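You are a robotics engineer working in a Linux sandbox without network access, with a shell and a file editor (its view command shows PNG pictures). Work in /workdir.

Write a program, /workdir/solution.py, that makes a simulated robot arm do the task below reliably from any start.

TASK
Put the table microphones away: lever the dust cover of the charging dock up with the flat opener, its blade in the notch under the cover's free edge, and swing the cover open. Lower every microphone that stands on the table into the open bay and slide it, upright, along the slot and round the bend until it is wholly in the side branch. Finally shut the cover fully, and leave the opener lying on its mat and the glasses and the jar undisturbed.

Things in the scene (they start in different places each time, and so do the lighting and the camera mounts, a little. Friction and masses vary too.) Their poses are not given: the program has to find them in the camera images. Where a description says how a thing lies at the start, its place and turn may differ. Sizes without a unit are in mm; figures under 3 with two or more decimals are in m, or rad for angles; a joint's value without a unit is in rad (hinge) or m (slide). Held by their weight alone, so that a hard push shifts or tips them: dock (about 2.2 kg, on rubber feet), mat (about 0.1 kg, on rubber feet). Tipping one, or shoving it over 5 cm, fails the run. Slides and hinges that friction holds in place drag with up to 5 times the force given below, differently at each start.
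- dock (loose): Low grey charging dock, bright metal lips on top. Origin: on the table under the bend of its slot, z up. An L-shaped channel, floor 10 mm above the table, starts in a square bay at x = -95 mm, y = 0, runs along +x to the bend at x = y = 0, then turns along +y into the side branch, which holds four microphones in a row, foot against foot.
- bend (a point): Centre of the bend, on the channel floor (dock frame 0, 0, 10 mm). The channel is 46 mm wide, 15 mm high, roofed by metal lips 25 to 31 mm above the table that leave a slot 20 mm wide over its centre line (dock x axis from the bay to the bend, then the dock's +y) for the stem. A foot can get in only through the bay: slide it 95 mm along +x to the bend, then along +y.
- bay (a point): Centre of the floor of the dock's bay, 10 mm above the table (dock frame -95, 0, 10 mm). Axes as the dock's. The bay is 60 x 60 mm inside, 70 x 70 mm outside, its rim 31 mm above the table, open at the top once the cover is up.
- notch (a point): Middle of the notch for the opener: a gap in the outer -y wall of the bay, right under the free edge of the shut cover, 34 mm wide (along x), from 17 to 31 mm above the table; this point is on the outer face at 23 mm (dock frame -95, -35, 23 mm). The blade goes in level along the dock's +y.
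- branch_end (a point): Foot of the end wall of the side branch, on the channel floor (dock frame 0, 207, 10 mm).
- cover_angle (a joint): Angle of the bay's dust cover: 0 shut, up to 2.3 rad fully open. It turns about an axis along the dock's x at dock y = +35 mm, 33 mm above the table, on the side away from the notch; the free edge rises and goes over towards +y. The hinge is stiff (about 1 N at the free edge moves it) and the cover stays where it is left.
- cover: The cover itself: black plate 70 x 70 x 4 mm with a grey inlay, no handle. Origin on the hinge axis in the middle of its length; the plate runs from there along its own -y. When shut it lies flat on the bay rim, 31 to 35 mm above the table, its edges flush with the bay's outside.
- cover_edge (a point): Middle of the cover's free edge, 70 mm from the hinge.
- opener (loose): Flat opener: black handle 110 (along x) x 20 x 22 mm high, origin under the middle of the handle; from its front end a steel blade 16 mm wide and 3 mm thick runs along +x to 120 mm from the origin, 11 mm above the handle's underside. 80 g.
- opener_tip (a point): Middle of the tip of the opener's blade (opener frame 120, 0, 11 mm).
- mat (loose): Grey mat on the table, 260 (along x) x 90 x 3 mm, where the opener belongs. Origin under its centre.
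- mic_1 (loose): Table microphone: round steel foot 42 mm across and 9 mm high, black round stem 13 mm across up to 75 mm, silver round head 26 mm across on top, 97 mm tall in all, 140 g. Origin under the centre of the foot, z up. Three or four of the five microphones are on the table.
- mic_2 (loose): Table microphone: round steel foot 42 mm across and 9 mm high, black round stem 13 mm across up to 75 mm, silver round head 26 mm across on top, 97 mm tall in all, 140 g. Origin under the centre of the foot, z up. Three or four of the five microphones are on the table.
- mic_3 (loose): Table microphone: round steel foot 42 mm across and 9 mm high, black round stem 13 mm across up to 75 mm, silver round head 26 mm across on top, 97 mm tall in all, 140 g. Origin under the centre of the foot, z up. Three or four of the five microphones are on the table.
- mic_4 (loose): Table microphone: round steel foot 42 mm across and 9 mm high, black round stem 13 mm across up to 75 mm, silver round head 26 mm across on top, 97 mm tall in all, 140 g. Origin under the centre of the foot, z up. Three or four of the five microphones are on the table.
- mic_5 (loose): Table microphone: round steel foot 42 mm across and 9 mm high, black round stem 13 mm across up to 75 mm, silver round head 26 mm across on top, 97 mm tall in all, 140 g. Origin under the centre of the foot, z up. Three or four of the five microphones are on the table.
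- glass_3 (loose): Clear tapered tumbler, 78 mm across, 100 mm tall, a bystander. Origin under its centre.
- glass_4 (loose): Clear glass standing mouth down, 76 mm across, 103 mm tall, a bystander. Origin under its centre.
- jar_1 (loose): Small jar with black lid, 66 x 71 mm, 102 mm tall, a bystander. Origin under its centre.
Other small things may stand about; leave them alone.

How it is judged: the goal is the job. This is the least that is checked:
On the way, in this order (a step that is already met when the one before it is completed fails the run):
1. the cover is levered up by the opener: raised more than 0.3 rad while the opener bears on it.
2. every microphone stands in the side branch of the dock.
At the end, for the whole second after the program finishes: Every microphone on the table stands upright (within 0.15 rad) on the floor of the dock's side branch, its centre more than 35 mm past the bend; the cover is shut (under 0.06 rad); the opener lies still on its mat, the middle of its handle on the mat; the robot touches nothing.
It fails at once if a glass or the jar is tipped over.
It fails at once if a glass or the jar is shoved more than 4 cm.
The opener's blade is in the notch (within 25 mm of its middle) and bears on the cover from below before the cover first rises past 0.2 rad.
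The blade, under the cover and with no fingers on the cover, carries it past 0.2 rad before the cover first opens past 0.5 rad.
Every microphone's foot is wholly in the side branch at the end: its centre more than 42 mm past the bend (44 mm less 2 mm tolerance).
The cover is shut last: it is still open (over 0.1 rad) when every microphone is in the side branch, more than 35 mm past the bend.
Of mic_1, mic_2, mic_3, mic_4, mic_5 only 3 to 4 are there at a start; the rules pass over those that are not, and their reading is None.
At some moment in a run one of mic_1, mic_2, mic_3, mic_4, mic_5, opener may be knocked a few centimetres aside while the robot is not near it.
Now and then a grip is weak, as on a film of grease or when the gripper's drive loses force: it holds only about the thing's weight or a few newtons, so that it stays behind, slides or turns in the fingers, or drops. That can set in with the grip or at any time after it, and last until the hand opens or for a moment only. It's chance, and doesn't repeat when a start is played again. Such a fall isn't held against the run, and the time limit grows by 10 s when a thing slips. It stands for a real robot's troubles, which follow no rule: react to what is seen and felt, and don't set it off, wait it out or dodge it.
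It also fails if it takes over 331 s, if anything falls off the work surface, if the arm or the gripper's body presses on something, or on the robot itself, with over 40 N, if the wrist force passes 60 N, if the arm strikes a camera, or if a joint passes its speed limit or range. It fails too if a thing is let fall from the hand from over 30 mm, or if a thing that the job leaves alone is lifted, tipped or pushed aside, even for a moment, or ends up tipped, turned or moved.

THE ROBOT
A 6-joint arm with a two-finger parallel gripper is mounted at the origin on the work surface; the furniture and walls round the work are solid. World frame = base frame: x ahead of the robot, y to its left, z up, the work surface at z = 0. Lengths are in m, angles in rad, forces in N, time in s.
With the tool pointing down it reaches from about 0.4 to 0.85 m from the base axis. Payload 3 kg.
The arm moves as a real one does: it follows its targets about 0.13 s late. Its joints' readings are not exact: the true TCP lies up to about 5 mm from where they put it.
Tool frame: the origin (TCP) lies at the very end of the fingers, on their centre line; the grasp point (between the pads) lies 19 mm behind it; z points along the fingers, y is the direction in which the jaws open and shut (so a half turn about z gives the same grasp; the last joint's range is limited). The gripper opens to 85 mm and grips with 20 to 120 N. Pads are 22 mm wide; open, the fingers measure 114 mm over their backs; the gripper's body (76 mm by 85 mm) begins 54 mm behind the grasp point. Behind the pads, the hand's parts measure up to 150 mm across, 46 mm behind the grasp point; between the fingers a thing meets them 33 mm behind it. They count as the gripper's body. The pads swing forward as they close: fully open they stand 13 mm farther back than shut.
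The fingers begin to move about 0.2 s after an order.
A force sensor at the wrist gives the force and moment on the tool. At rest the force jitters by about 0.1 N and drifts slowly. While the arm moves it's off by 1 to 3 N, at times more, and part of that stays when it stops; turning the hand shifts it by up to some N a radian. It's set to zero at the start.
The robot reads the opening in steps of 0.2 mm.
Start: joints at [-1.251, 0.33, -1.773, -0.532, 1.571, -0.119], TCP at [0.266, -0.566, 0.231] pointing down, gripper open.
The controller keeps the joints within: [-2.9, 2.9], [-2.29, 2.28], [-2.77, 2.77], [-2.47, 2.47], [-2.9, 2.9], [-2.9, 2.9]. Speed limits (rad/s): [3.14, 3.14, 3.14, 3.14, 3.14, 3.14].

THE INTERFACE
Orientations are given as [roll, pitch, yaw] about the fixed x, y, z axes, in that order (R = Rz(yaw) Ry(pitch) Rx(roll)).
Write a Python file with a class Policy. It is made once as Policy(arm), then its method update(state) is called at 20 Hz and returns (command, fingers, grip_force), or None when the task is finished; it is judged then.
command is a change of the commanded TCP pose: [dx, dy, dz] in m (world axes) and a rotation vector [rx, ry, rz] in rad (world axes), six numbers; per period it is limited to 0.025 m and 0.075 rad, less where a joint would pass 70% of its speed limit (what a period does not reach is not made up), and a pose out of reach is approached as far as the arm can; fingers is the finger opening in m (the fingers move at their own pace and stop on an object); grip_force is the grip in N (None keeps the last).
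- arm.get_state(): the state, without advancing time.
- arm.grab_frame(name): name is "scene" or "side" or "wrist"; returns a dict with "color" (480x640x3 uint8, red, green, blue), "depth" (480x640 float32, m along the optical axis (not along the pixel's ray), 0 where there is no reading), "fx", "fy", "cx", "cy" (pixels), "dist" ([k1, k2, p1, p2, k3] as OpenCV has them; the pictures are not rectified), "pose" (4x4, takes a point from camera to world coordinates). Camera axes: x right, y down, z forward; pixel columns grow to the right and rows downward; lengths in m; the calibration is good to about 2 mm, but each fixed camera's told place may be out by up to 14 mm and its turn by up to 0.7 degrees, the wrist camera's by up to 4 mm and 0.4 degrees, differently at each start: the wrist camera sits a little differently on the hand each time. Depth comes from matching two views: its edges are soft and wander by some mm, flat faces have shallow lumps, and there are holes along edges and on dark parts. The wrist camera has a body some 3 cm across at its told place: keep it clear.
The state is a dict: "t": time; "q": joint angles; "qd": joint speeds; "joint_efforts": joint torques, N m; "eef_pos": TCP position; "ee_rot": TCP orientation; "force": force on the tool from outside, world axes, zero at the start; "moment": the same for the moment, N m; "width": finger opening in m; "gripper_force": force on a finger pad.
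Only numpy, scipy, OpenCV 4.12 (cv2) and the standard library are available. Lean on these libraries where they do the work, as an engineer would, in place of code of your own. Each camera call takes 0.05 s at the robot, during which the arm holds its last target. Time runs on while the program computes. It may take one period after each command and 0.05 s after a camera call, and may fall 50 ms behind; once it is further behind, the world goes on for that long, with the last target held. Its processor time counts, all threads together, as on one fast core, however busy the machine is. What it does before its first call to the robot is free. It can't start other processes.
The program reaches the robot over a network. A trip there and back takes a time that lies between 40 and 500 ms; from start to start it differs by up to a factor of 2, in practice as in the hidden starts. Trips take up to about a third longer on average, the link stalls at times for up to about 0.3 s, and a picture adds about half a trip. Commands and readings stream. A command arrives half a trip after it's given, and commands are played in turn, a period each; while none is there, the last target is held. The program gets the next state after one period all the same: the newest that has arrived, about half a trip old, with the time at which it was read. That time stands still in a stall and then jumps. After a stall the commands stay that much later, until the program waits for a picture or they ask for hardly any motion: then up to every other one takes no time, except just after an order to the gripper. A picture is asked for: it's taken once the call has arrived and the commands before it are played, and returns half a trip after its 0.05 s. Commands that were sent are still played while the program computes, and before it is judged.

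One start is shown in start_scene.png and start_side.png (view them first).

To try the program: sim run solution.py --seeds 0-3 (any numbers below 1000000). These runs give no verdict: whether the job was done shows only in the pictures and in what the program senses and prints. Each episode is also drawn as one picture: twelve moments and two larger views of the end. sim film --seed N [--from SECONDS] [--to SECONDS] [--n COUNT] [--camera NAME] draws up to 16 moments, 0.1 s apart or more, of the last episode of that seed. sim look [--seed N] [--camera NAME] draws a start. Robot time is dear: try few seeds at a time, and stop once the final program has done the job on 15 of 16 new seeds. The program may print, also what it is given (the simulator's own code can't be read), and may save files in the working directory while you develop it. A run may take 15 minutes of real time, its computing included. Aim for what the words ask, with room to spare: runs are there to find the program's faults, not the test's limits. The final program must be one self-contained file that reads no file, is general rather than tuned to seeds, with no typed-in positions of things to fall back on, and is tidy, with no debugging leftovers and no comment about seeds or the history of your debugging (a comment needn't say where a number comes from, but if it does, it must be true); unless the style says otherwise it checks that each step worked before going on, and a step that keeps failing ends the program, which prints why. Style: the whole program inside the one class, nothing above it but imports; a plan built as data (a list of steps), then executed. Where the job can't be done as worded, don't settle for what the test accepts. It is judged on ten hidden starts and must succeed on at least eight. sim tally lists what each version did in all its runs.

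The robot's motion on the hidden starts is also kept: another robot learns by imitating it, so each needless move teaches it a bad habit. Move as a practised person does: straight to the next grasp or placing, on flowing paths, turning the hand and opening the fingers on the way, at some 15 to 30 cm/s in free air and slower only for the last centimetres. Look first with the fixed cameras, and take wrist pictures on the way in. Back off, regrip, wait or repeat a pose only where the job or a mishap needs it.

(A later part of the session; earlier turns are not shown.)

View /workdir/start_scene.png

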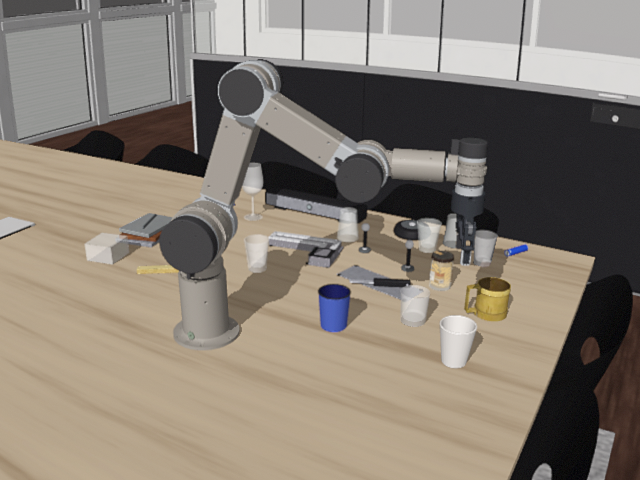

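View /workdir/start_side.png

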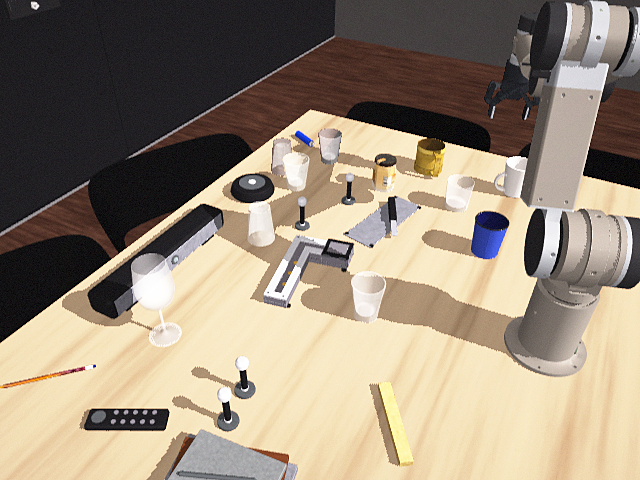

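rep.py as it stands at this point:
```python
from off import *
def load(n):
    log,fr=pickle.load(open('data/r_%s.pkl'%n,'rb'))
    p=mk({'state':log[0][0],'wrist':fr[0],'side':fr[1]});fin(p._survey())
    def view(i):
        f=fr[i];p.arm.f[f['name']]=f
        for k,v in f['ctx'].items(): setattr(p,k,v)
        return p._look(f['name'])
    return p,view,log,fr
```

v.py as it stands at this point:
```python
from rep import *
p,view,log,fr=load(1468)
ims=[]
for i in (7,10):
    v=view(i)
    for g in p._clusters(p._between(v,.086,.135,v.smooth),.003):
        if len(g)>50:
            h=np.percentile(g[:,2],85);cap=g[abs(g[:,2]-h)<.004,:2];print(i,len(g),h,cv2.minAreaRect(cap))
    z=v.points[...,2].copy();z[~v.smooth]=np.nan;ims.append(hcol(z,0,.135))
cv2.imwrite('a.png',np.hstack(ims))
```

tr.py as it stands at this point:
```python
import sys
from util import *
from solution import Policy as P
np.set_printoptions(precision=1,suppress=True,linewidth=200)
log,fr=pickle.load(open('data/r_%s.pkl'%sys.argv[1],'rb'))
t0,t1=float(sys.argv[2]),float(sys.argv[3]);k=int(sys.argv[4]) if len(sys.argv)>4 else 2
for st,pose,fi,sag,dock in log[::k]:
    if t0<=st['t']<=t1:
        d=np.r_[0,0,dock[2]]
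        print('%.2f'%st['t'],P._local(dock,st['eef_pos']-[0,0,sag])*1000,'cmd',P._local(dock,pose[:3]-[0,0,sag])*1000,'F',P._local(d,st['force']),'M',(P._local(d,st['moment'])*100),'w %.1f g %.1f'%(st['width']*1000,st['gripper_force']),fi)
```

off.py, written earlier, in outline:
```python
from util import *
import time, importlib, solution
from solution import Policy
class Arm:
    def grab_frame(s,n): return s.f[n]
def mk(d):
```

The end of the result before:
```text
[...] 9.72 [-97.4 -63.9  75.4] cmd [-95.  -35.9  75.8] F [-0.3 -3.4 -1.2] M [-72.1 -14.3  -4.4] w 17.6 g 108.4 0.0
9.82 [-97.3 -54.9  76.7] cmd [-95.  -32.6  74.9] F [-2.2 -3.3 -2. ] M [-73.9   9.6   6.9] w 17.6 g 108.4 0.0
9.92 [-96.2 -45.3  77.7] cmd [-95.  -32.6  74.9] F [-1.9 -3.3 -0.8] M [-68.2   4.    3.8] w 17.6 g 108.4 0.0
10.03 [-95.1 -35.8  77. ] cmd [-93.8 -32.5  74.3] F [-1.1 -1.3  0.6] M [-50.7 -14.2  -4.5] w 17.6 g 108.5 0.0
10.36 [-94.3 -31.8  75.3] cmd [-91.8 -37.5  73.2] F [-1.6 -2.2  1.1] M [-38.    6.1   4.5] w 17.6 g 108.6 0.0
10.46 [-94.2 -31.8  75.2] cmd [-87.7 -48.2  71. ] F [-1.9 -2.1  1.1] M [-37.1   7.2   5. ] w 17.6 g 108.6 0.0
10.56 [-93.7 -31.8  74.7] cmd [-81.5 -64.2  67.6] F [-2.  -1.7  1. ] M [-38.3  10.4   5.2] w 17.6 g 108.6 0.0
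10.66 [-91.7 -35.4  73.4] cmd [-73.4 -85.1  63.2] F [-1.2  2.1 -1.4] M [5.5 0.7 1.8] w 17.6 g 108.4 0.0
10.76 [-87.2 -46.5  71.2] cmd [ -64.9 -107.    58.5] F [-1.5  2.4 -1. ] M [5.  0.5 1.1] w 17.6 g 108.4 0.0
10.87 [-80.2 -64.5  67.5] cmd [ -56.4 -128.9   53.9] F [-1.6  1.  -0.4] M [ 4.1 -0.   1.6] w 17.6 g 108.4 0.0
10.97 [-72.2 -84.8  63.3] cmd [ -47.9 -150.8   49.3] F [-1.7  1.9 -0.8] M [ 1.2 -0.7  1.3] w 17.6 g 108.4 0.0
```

```bash
cd /workdir; cat > v.py <<'E'
from rep import *
ims=[]
for n in (1569,1570,1575,1573):
    p,view,log,fr=load(n)
    q=np.array([l[0]['q'] for l in log]);e=np.array([l[0]['eef_pos'] for l in log]);y=np.array([l[0]['ee_rot'][2] for l in log])
    off=np.sin(np.arctan2(e[:,1],e[:,0])-q[:,0])*np.hypot(e[:,0],e[:,1])
    print(n,q.min(0),q.max(0),off.mean(),off.std(),abs(q[:,0]-q[:,5]-y).max())
    v=view(4);p._measure_blade(v);print('  hold after lever',p.hold[:3,3],p.hold[2,0])
    i=[k for k,f in enumerate(fr) if f['name']=='side'][-1];v=view(i)
    print('  ',[p._local(p.dock,t) for t in p._spot_mics(v)])
    ims.append(np.vstack([cv2.resize(a[100:340,200:520],None,fx=1.5,fy=1.5) for a in(fr[i]['color'][...,::-1],hcol(v.points[...,2],-.01,.05))]))
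cv2.imwrite('a.png',np.hstack(ims))
E
python3 v.py
```

View /workdir/a.png

```text
1569 [-1.251   0.1549 -2.4951 -1.4     1.5698 -2.4296] [ 0.6755  0.7983 -1.5904 -0.5316  1.5748 -0.119 ] 0.07427649763928496 0.0002764033356374839 3.373424384767176e-05
  hold after lever [-0.0275  0.      0.0106] -0.08454313649462342
   []
1570 [-1.251   0.2231 -2.3418 -1.4932  1.5684 -2.4751] [ 0.7173  0.7457 -1.738  -0.5316  1.5772 -0.119 ] 0.07433201269089289 0.00047655310112671903 5.211226559609372e-05
  hold after lever [-0.0269  0.      0.011 ] -0.09817237687102154
   []
1575 [-1.251  -0.0395 -2.5569 -1.6647  1.5692 -2.0497] [ 0.6605  0.8137 -1.5252 -0.5316  1.5796 -0.119 ] 0.07433363198355838 0.0004971123146434898 8.725289079003495e-05
  hold after lever [-0.0271  0.      0.0115] -0.11245740100404446
   [array([ 0.3118, -0.4448,  0.097 ]), array([0.245 , 0.3999, 0.097 ])]
1573 [-1.2511  0.0969 -2.5124 -1.6632  1.5694 -2.3029] [ 0.7043  0.7857 -1.5879 -0.5316  1.5783 -0.119 ] 0.07437731366768029 0.0005578690296451804 5.865829210893736e-05
  hold after lever [-0.028   0.      0.0104] -0.09713572142499075
   []
```

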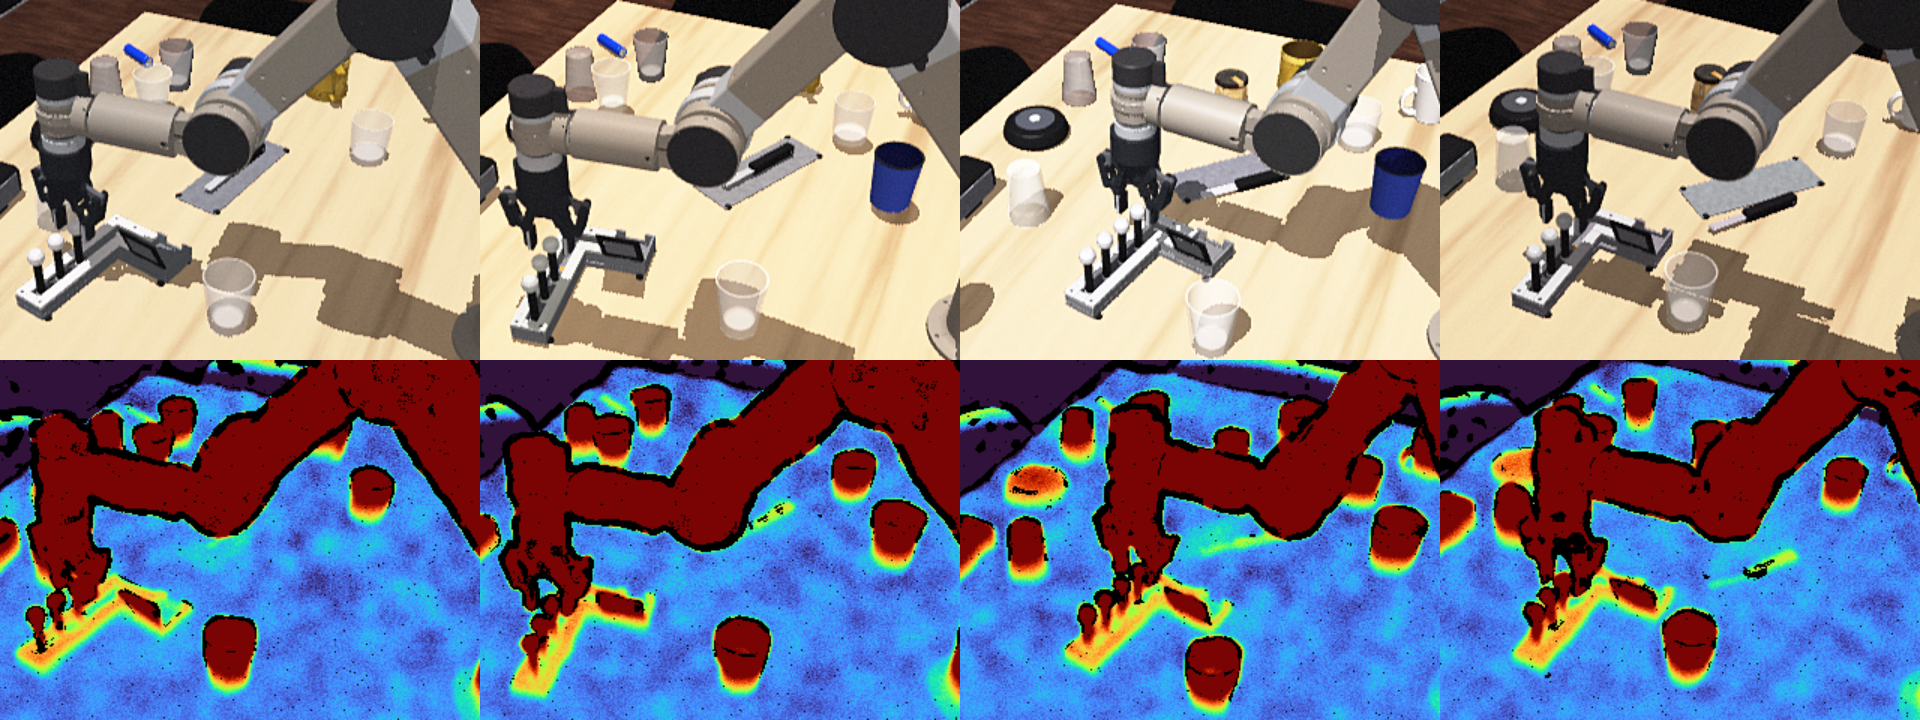

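```bash
cd /workdir; sim film --seed 3 --from 11.5 --to 42 --n 16 --camera side; sim film --seed 2 --from 11.5 --to 42 --n 16 --camera side; python3 tr.py 1573 12 13.5 2
```

```text
picture: /workdir/pics/part_0_3.png
picture: /workdir/pics/part_1_2.png
12.03 [-195.6 -244.9   21.2] cmd [-194.3 -248.2    5.7] F [-1.1 -0.9 -0.9] M [-2.9  0.7  0.1] w 17.6 g 108.0 0.05
12.13 [-196.  -245.9   13.2] cmd [-194.3 -248.2    5.7] F [-0.8 -0.3 -0.9] M [0.1 0.7 0.3] w 17.6 g 108.0 0.05
12.23 [-195.9 -246.4    7.7] cmd [-194.3 -248.2    5.7] F [-1.6 -0.7 -1.1] M [0.1 0.8 0.4] w 17.6 g 108.0 0.05
12.33 [-195.  -247.3    6.5] cmd [-194.3 -248.2    5.7] F [-2.7  0.9  8.2] M [-5.4 60.2 -6.5] w 17.6 g 109.0 0.05
12.43 [-194.9 -247.4    6. ] cmd [-194.3 -248.2    9.2] F [-1.4 -0.3 -0.3] M [-0.6  3.1  0. ] w 27.1 g 0.0 0.05
12.53 [-194.7 -247.7    6. ] cmd [-194.1 -248.1   18.2] F [-1.5 -0.3 -0.1] M [-0.9  2.6 -0.1] w 42.0 g 0.0 0.05
12.62 [-194.6 -247.8    6. ] cmd [-191.4 -247.2   25.1] F [-1.5 -0.7 -0.1] M [-2.   2.5  0.3] w 50.0 g 0.0 0.05
12.73 [-193.6 -248.7   10.1] cmd [-185.7 -245.3   29. ] F [-1.3  0.1 -0.9] M [-0.3  3.3  0.1] w 50.0 g 0.0 0.05
12.83 [-192.4 -249.7   17.9] cmd [-176.3 -242.2   32.5] F [-1.4 -0.8 -0.1] M [-1.2  1.9  1. ] w 50.0 g 0.0 0.05
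12.93 [-192.  -249.6   23.6] cmd [-161.1 -237.2   38.3] F [-1.4  0.  -0.4] M [-1.7  6.   0.4] w 50.0 g 0.0 0.05
13.03 [-187.  -248.    27.7] cmd [-140.4 -230.3   46.2] F [-1.5 -0.6  0.1] M [-1.9  5.7  0.7] w 50.0 g 0.0 0.05
13.13 [-177.1 -245.    32. ] cmd [-117.6 -222.8   54.8] F [-1.9 -0.6  0.3] M [-2.8  5.8  0.4] w 50.0 g 0.0 0.05
13.23 [-161.9 -240.2   37.6] cmd [ -94.8 -215.3   63.5] F [-2.7 -1.3 -0.5] M [-2.3  6.5  0.3] w 50.0 g 0.0 0.05
13.33 [-141.8 -233.9   45. ] cmd [ -72.  -207.7   72.1] F [-2.3 -1.1  0.9] M [-1.3  3.5  0.4] w 50.0 g 0.0 0.05
13.43 [-119.6 -226.7   53.2] cmd [ -49.2 -200.2   80.8] F [-1.  -1.1  0.1] M [-2.1  3.   0.4] w 50.0 g 0.0 0.05
```

View /workdir/pics/part_0_3.png

View /workdir/pics/part_1_2.png

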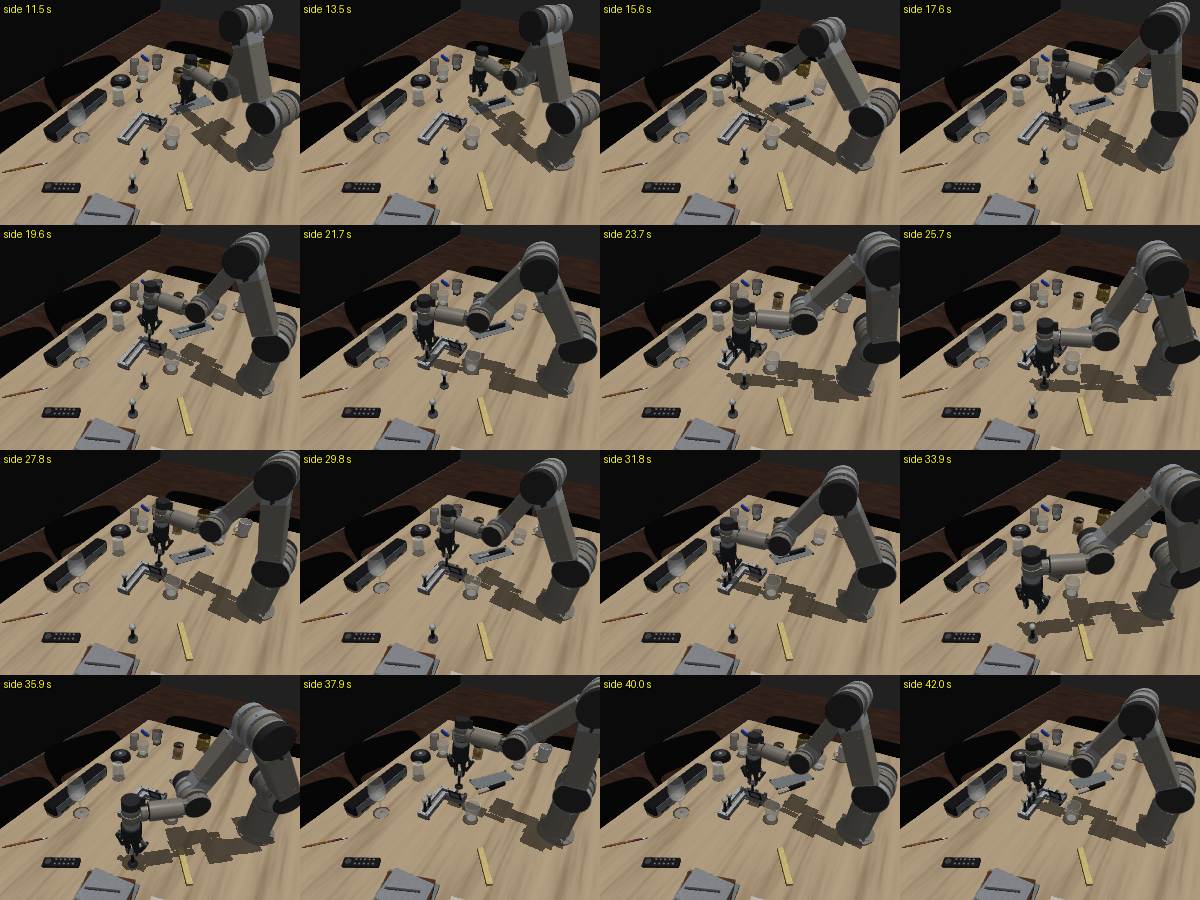

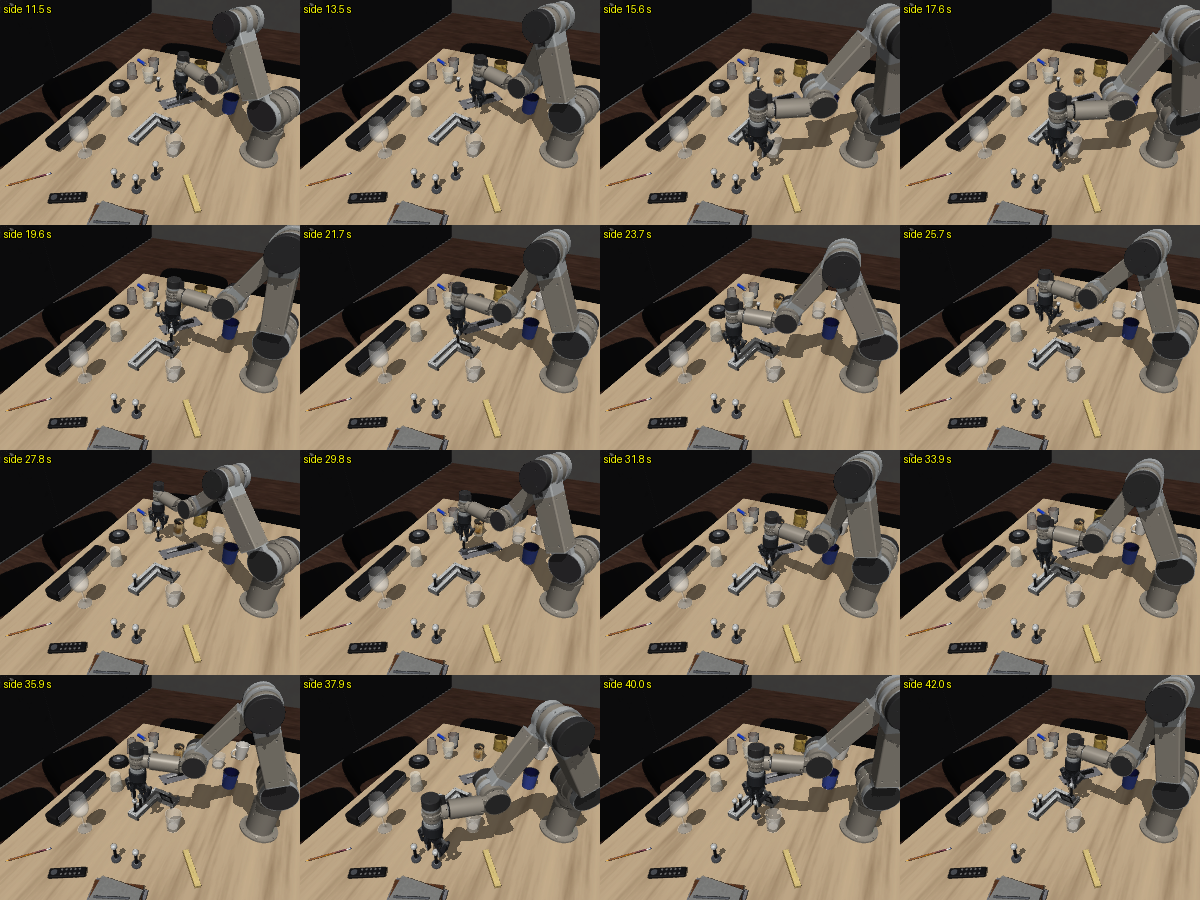

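```bash
cd /workdir; cat > v.py <<'E'
from off import *
def spot(self, view):
    grid = self._place(self.mat, self._box(-0.22, 0.22, -0.18, 0.18, 0, 0, 0.004)).reshape(91, -1, 3)
    lifted = grid + [0, 0, self.MAT_TOP]
    low = ~(self._sample(view, view.points[..., 2], lifted) > 0.04)
    wood = self._sample(view, view.wood, lifted) > 0.5
    mat, area = self._match(grid[low & ~wood], grid[wood], self.MAT_OUTLINE, self.mat, 0.04, self.mat[2] + np.linspace(-0.04, 0.04, 3), 0.005)
    lifted = grid + [0, 0, 0.013]
    seen = np.nan_to_num(self._sample(view, view.points, lifted))
    grey = cv2.blur(self._sample(view, view.colour.max(axis=2), lifted), (3, 3))
    free = (seen[..., 2] < 0.04) & (self._height_map(0.02)[self._map_cells(grid)] < 0.03) & np.isfinite(grey)
    inmat = (np.abs(self._local(mat, grid[..., :2])) < [0.12, 0.04]).all(axis=-1)
    black, cloth = np.percentile(grey[free], 0.5), np.percentile(grey[inmat], 70)
    dark = free & (grey < black + 0.25 * (cloth - black))
    g = max(self._clusters(grid[dark], 0.006), key=len)
    im=np.nan_to_num(self._sample(view,view.colour,lifted))[...,::-1].astype(np.uint8).copy(); im2=im.copy();im2[dark]=(0,0,255);im2[~free]//=3
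    return self._local(mat,g.mean(0)[:2]),len(g),area,black,cloth,cv2.minAreaRect(g[:,:2].astype('f'))[1],np.vstack([im,im2])
ims=[]
for fn in sorted(glob.glob('data/s0_*')):
    p=mk(pickle.load(open(fn,'rb')));fin(p._survey())
    a=spot(p,p._look('scene'));b=spot(p,p._look('side'))
    print(fn[-8:-4],a[0],a[1],np.round(a[2:5],3),np.round(a[5],3),'|',b[0],b[1],np.round(b[2:5],3),np.round(b[5],3));ims.append(a[-1])
cv2.imwrite('a.png',cv2.resize(np.vstack([np.hstack(ims[i:i+8]) for i in (0,8,16)]),None,fx=2,fy=2))
E
python3 v.py
```

View /workdir/a.png

```text
_969 [-0.028  -0.0095] 263 [  0.029  27.207 166.203] [0.115 0.039] | [-0.032  -0.0149] 140 [  0.03   27.257 161.55 ] [0.111 0.022]
_966 [-0.0354  0.0036] 252 [  0.029  29.15  162.843] [0.119 0.039] | [-0.0472  0.0012] 172 [  0.031  25.54  174.85 ] [0.114 0.026]
_962 [-0.0315 -0.0083] 271 [  0.027  28.732 156.662] [0.046 0.102] | [-0.0402 -0.0154] 124 [  0.03   28.012 160.187] [0.02  0.111]
_964 [-0.0318  0.0081] 334 [  0.018  82.208 165.263] [0.052 0.109] | [-0.0439  0.0058] 123 [  0.029  29.079 153.688] [0.018 0.111]
1116 [-0.0185 -0.0005] 295 [  0.021  76.389 168.35 ] [0.118 0.044] | [-0.0282 -0.0052] 149 [  0.025  61.843 167.101] [0.11  0.023]
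1117 [-0.0207 -0.0049] 258 [  0.019  80.516 179.881] [0.049 0.089] | [-0.0321 -0.0142] 132 [  0.03   23.709 174.251] [0.02 0.11]
1119 [-0.0408  0.0125] 256 [  0.029  19.412 175.031] [0.117 0.038] | [-0.0539  0.0093] 170 [  0.031  21.362 179.545] [0.116 0.025]
1122 [-0.0255 -0.001 ] 307 [  0.021  68.281 177.429] [0.05  0.103] | [-0.0359 -0.0044] 130 [  0.023 102.182 201.021] [0.019 0.112]
1148 [-0.0392  0.0017] 254 [  0.018  88.283 183.036] [0.047 0.098] | [-0.0522 -0.0077] 139 [  0.025  87.937 201.719] [0.02  0.115]
1151 [-0.047   0.0005] 282 [  0.026  22.609 175.939] [0.045 0.1  ] | [-0.0572 -0.0046] 134 [  0.025  75.261 190.051] [0.018 0.114]
1154 [-0.018   0.0129] 234 [  0.016  81.53  172.818] [0.051 0.091] | [-0.0453  0.0058] 147 [  0.022  85.931 176.466] [0.021 0.114]
1158 [-0.0166  0.0043] 275 [  0.028  28.353 146.249] [0.116 0.044] | [-0.0317 -0.002 ] 172 [  0.025  70.022 175.43 ] [0.115 0.026]
1181 [-0.0195  0.0067] 267 [  0.028  17.411 152.525] [0.113 0.04 ] | [-0.0303  0.0012] 146 [  0.03   24.613 170.811] [0.112 0.022]
1184 [-0.0187  0.0124] 266 [  0.031  24.645 169.014] [0.117 0.041] | [-0.0257  0.0064] 153 [  0.031  32.195 201.541] [0.113 0.022]
1187 [-0.0312 -0.0013] 299 [  0.022  82.976 154.897] [0.048 0.106] | [-0.0448 -0.0039] 134 [  0.031  30.954 158.185] [0.02  0.118]
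1190 [-0.0338  0.0116] 276 [  0.028  21.831 163.072] [0.044 0.105] | [-0.0418  0.0044] 119 [  0.031  26.376 156.376] [0.016 0.111]
1214 [-0.0705 -0.0089] 121 [  0.025  29.969 169.752] [0.042 0.047] | [-0.0589  0.0007] 155 [  0.029  19.208 147.755] [0.022 0.118]
1217 [-0.0129 -0.0065] 211 [  0.024  32.414 178.507] [0.049 0.101] | [-0.0339 -0.0128] 116 [  0.029  23.057 140.624] [0.018 0.11 ]
1220 [-0.0297 -0.0105] 296 [  0.022  84.703 175.798] [0.048 0.104] | [-0.0435 -0.0107] 115 [  0.03   28.157 165.974] [0.018 0.112]
1223 [-0.0276  0.0084] 233 [  0.026  26.252 158.123] [0.045 0.102] | [-0.0468  0.002 ] 119 [  0.031  25.63  167.627] [0.017 0.115]
1246 [0.0128 0.0168] 64 [  0.021  52.523 156.425] [0.055 0.021] | [-0.0312 -0.0042] 159 [  0.029  28.576 171.417] [0.024 0.115]
1249 [-0.0172  0.0039] 268 [  0.031  23.011 176.299] [0.112 0.041] | [-0.0256  0.0022] 159 [  0.031  27.187 195.628] [0.115 0.024]
1252 [-0.0464 -0.    ] 309 [  0.018  90.351 160.411] [0.05  0.106] | [-0.0584 -0.002 ] 125 [  0.023  76.316 152.979] [0.019 0.113]
1255 [-0.024  -0.0011] 309 [  0.019  66.927 163.217] [0.119 0.047] | [-0.0341 -0.0029] 162 [  0.03   23.487 155.049] [0.115 0.025]
```

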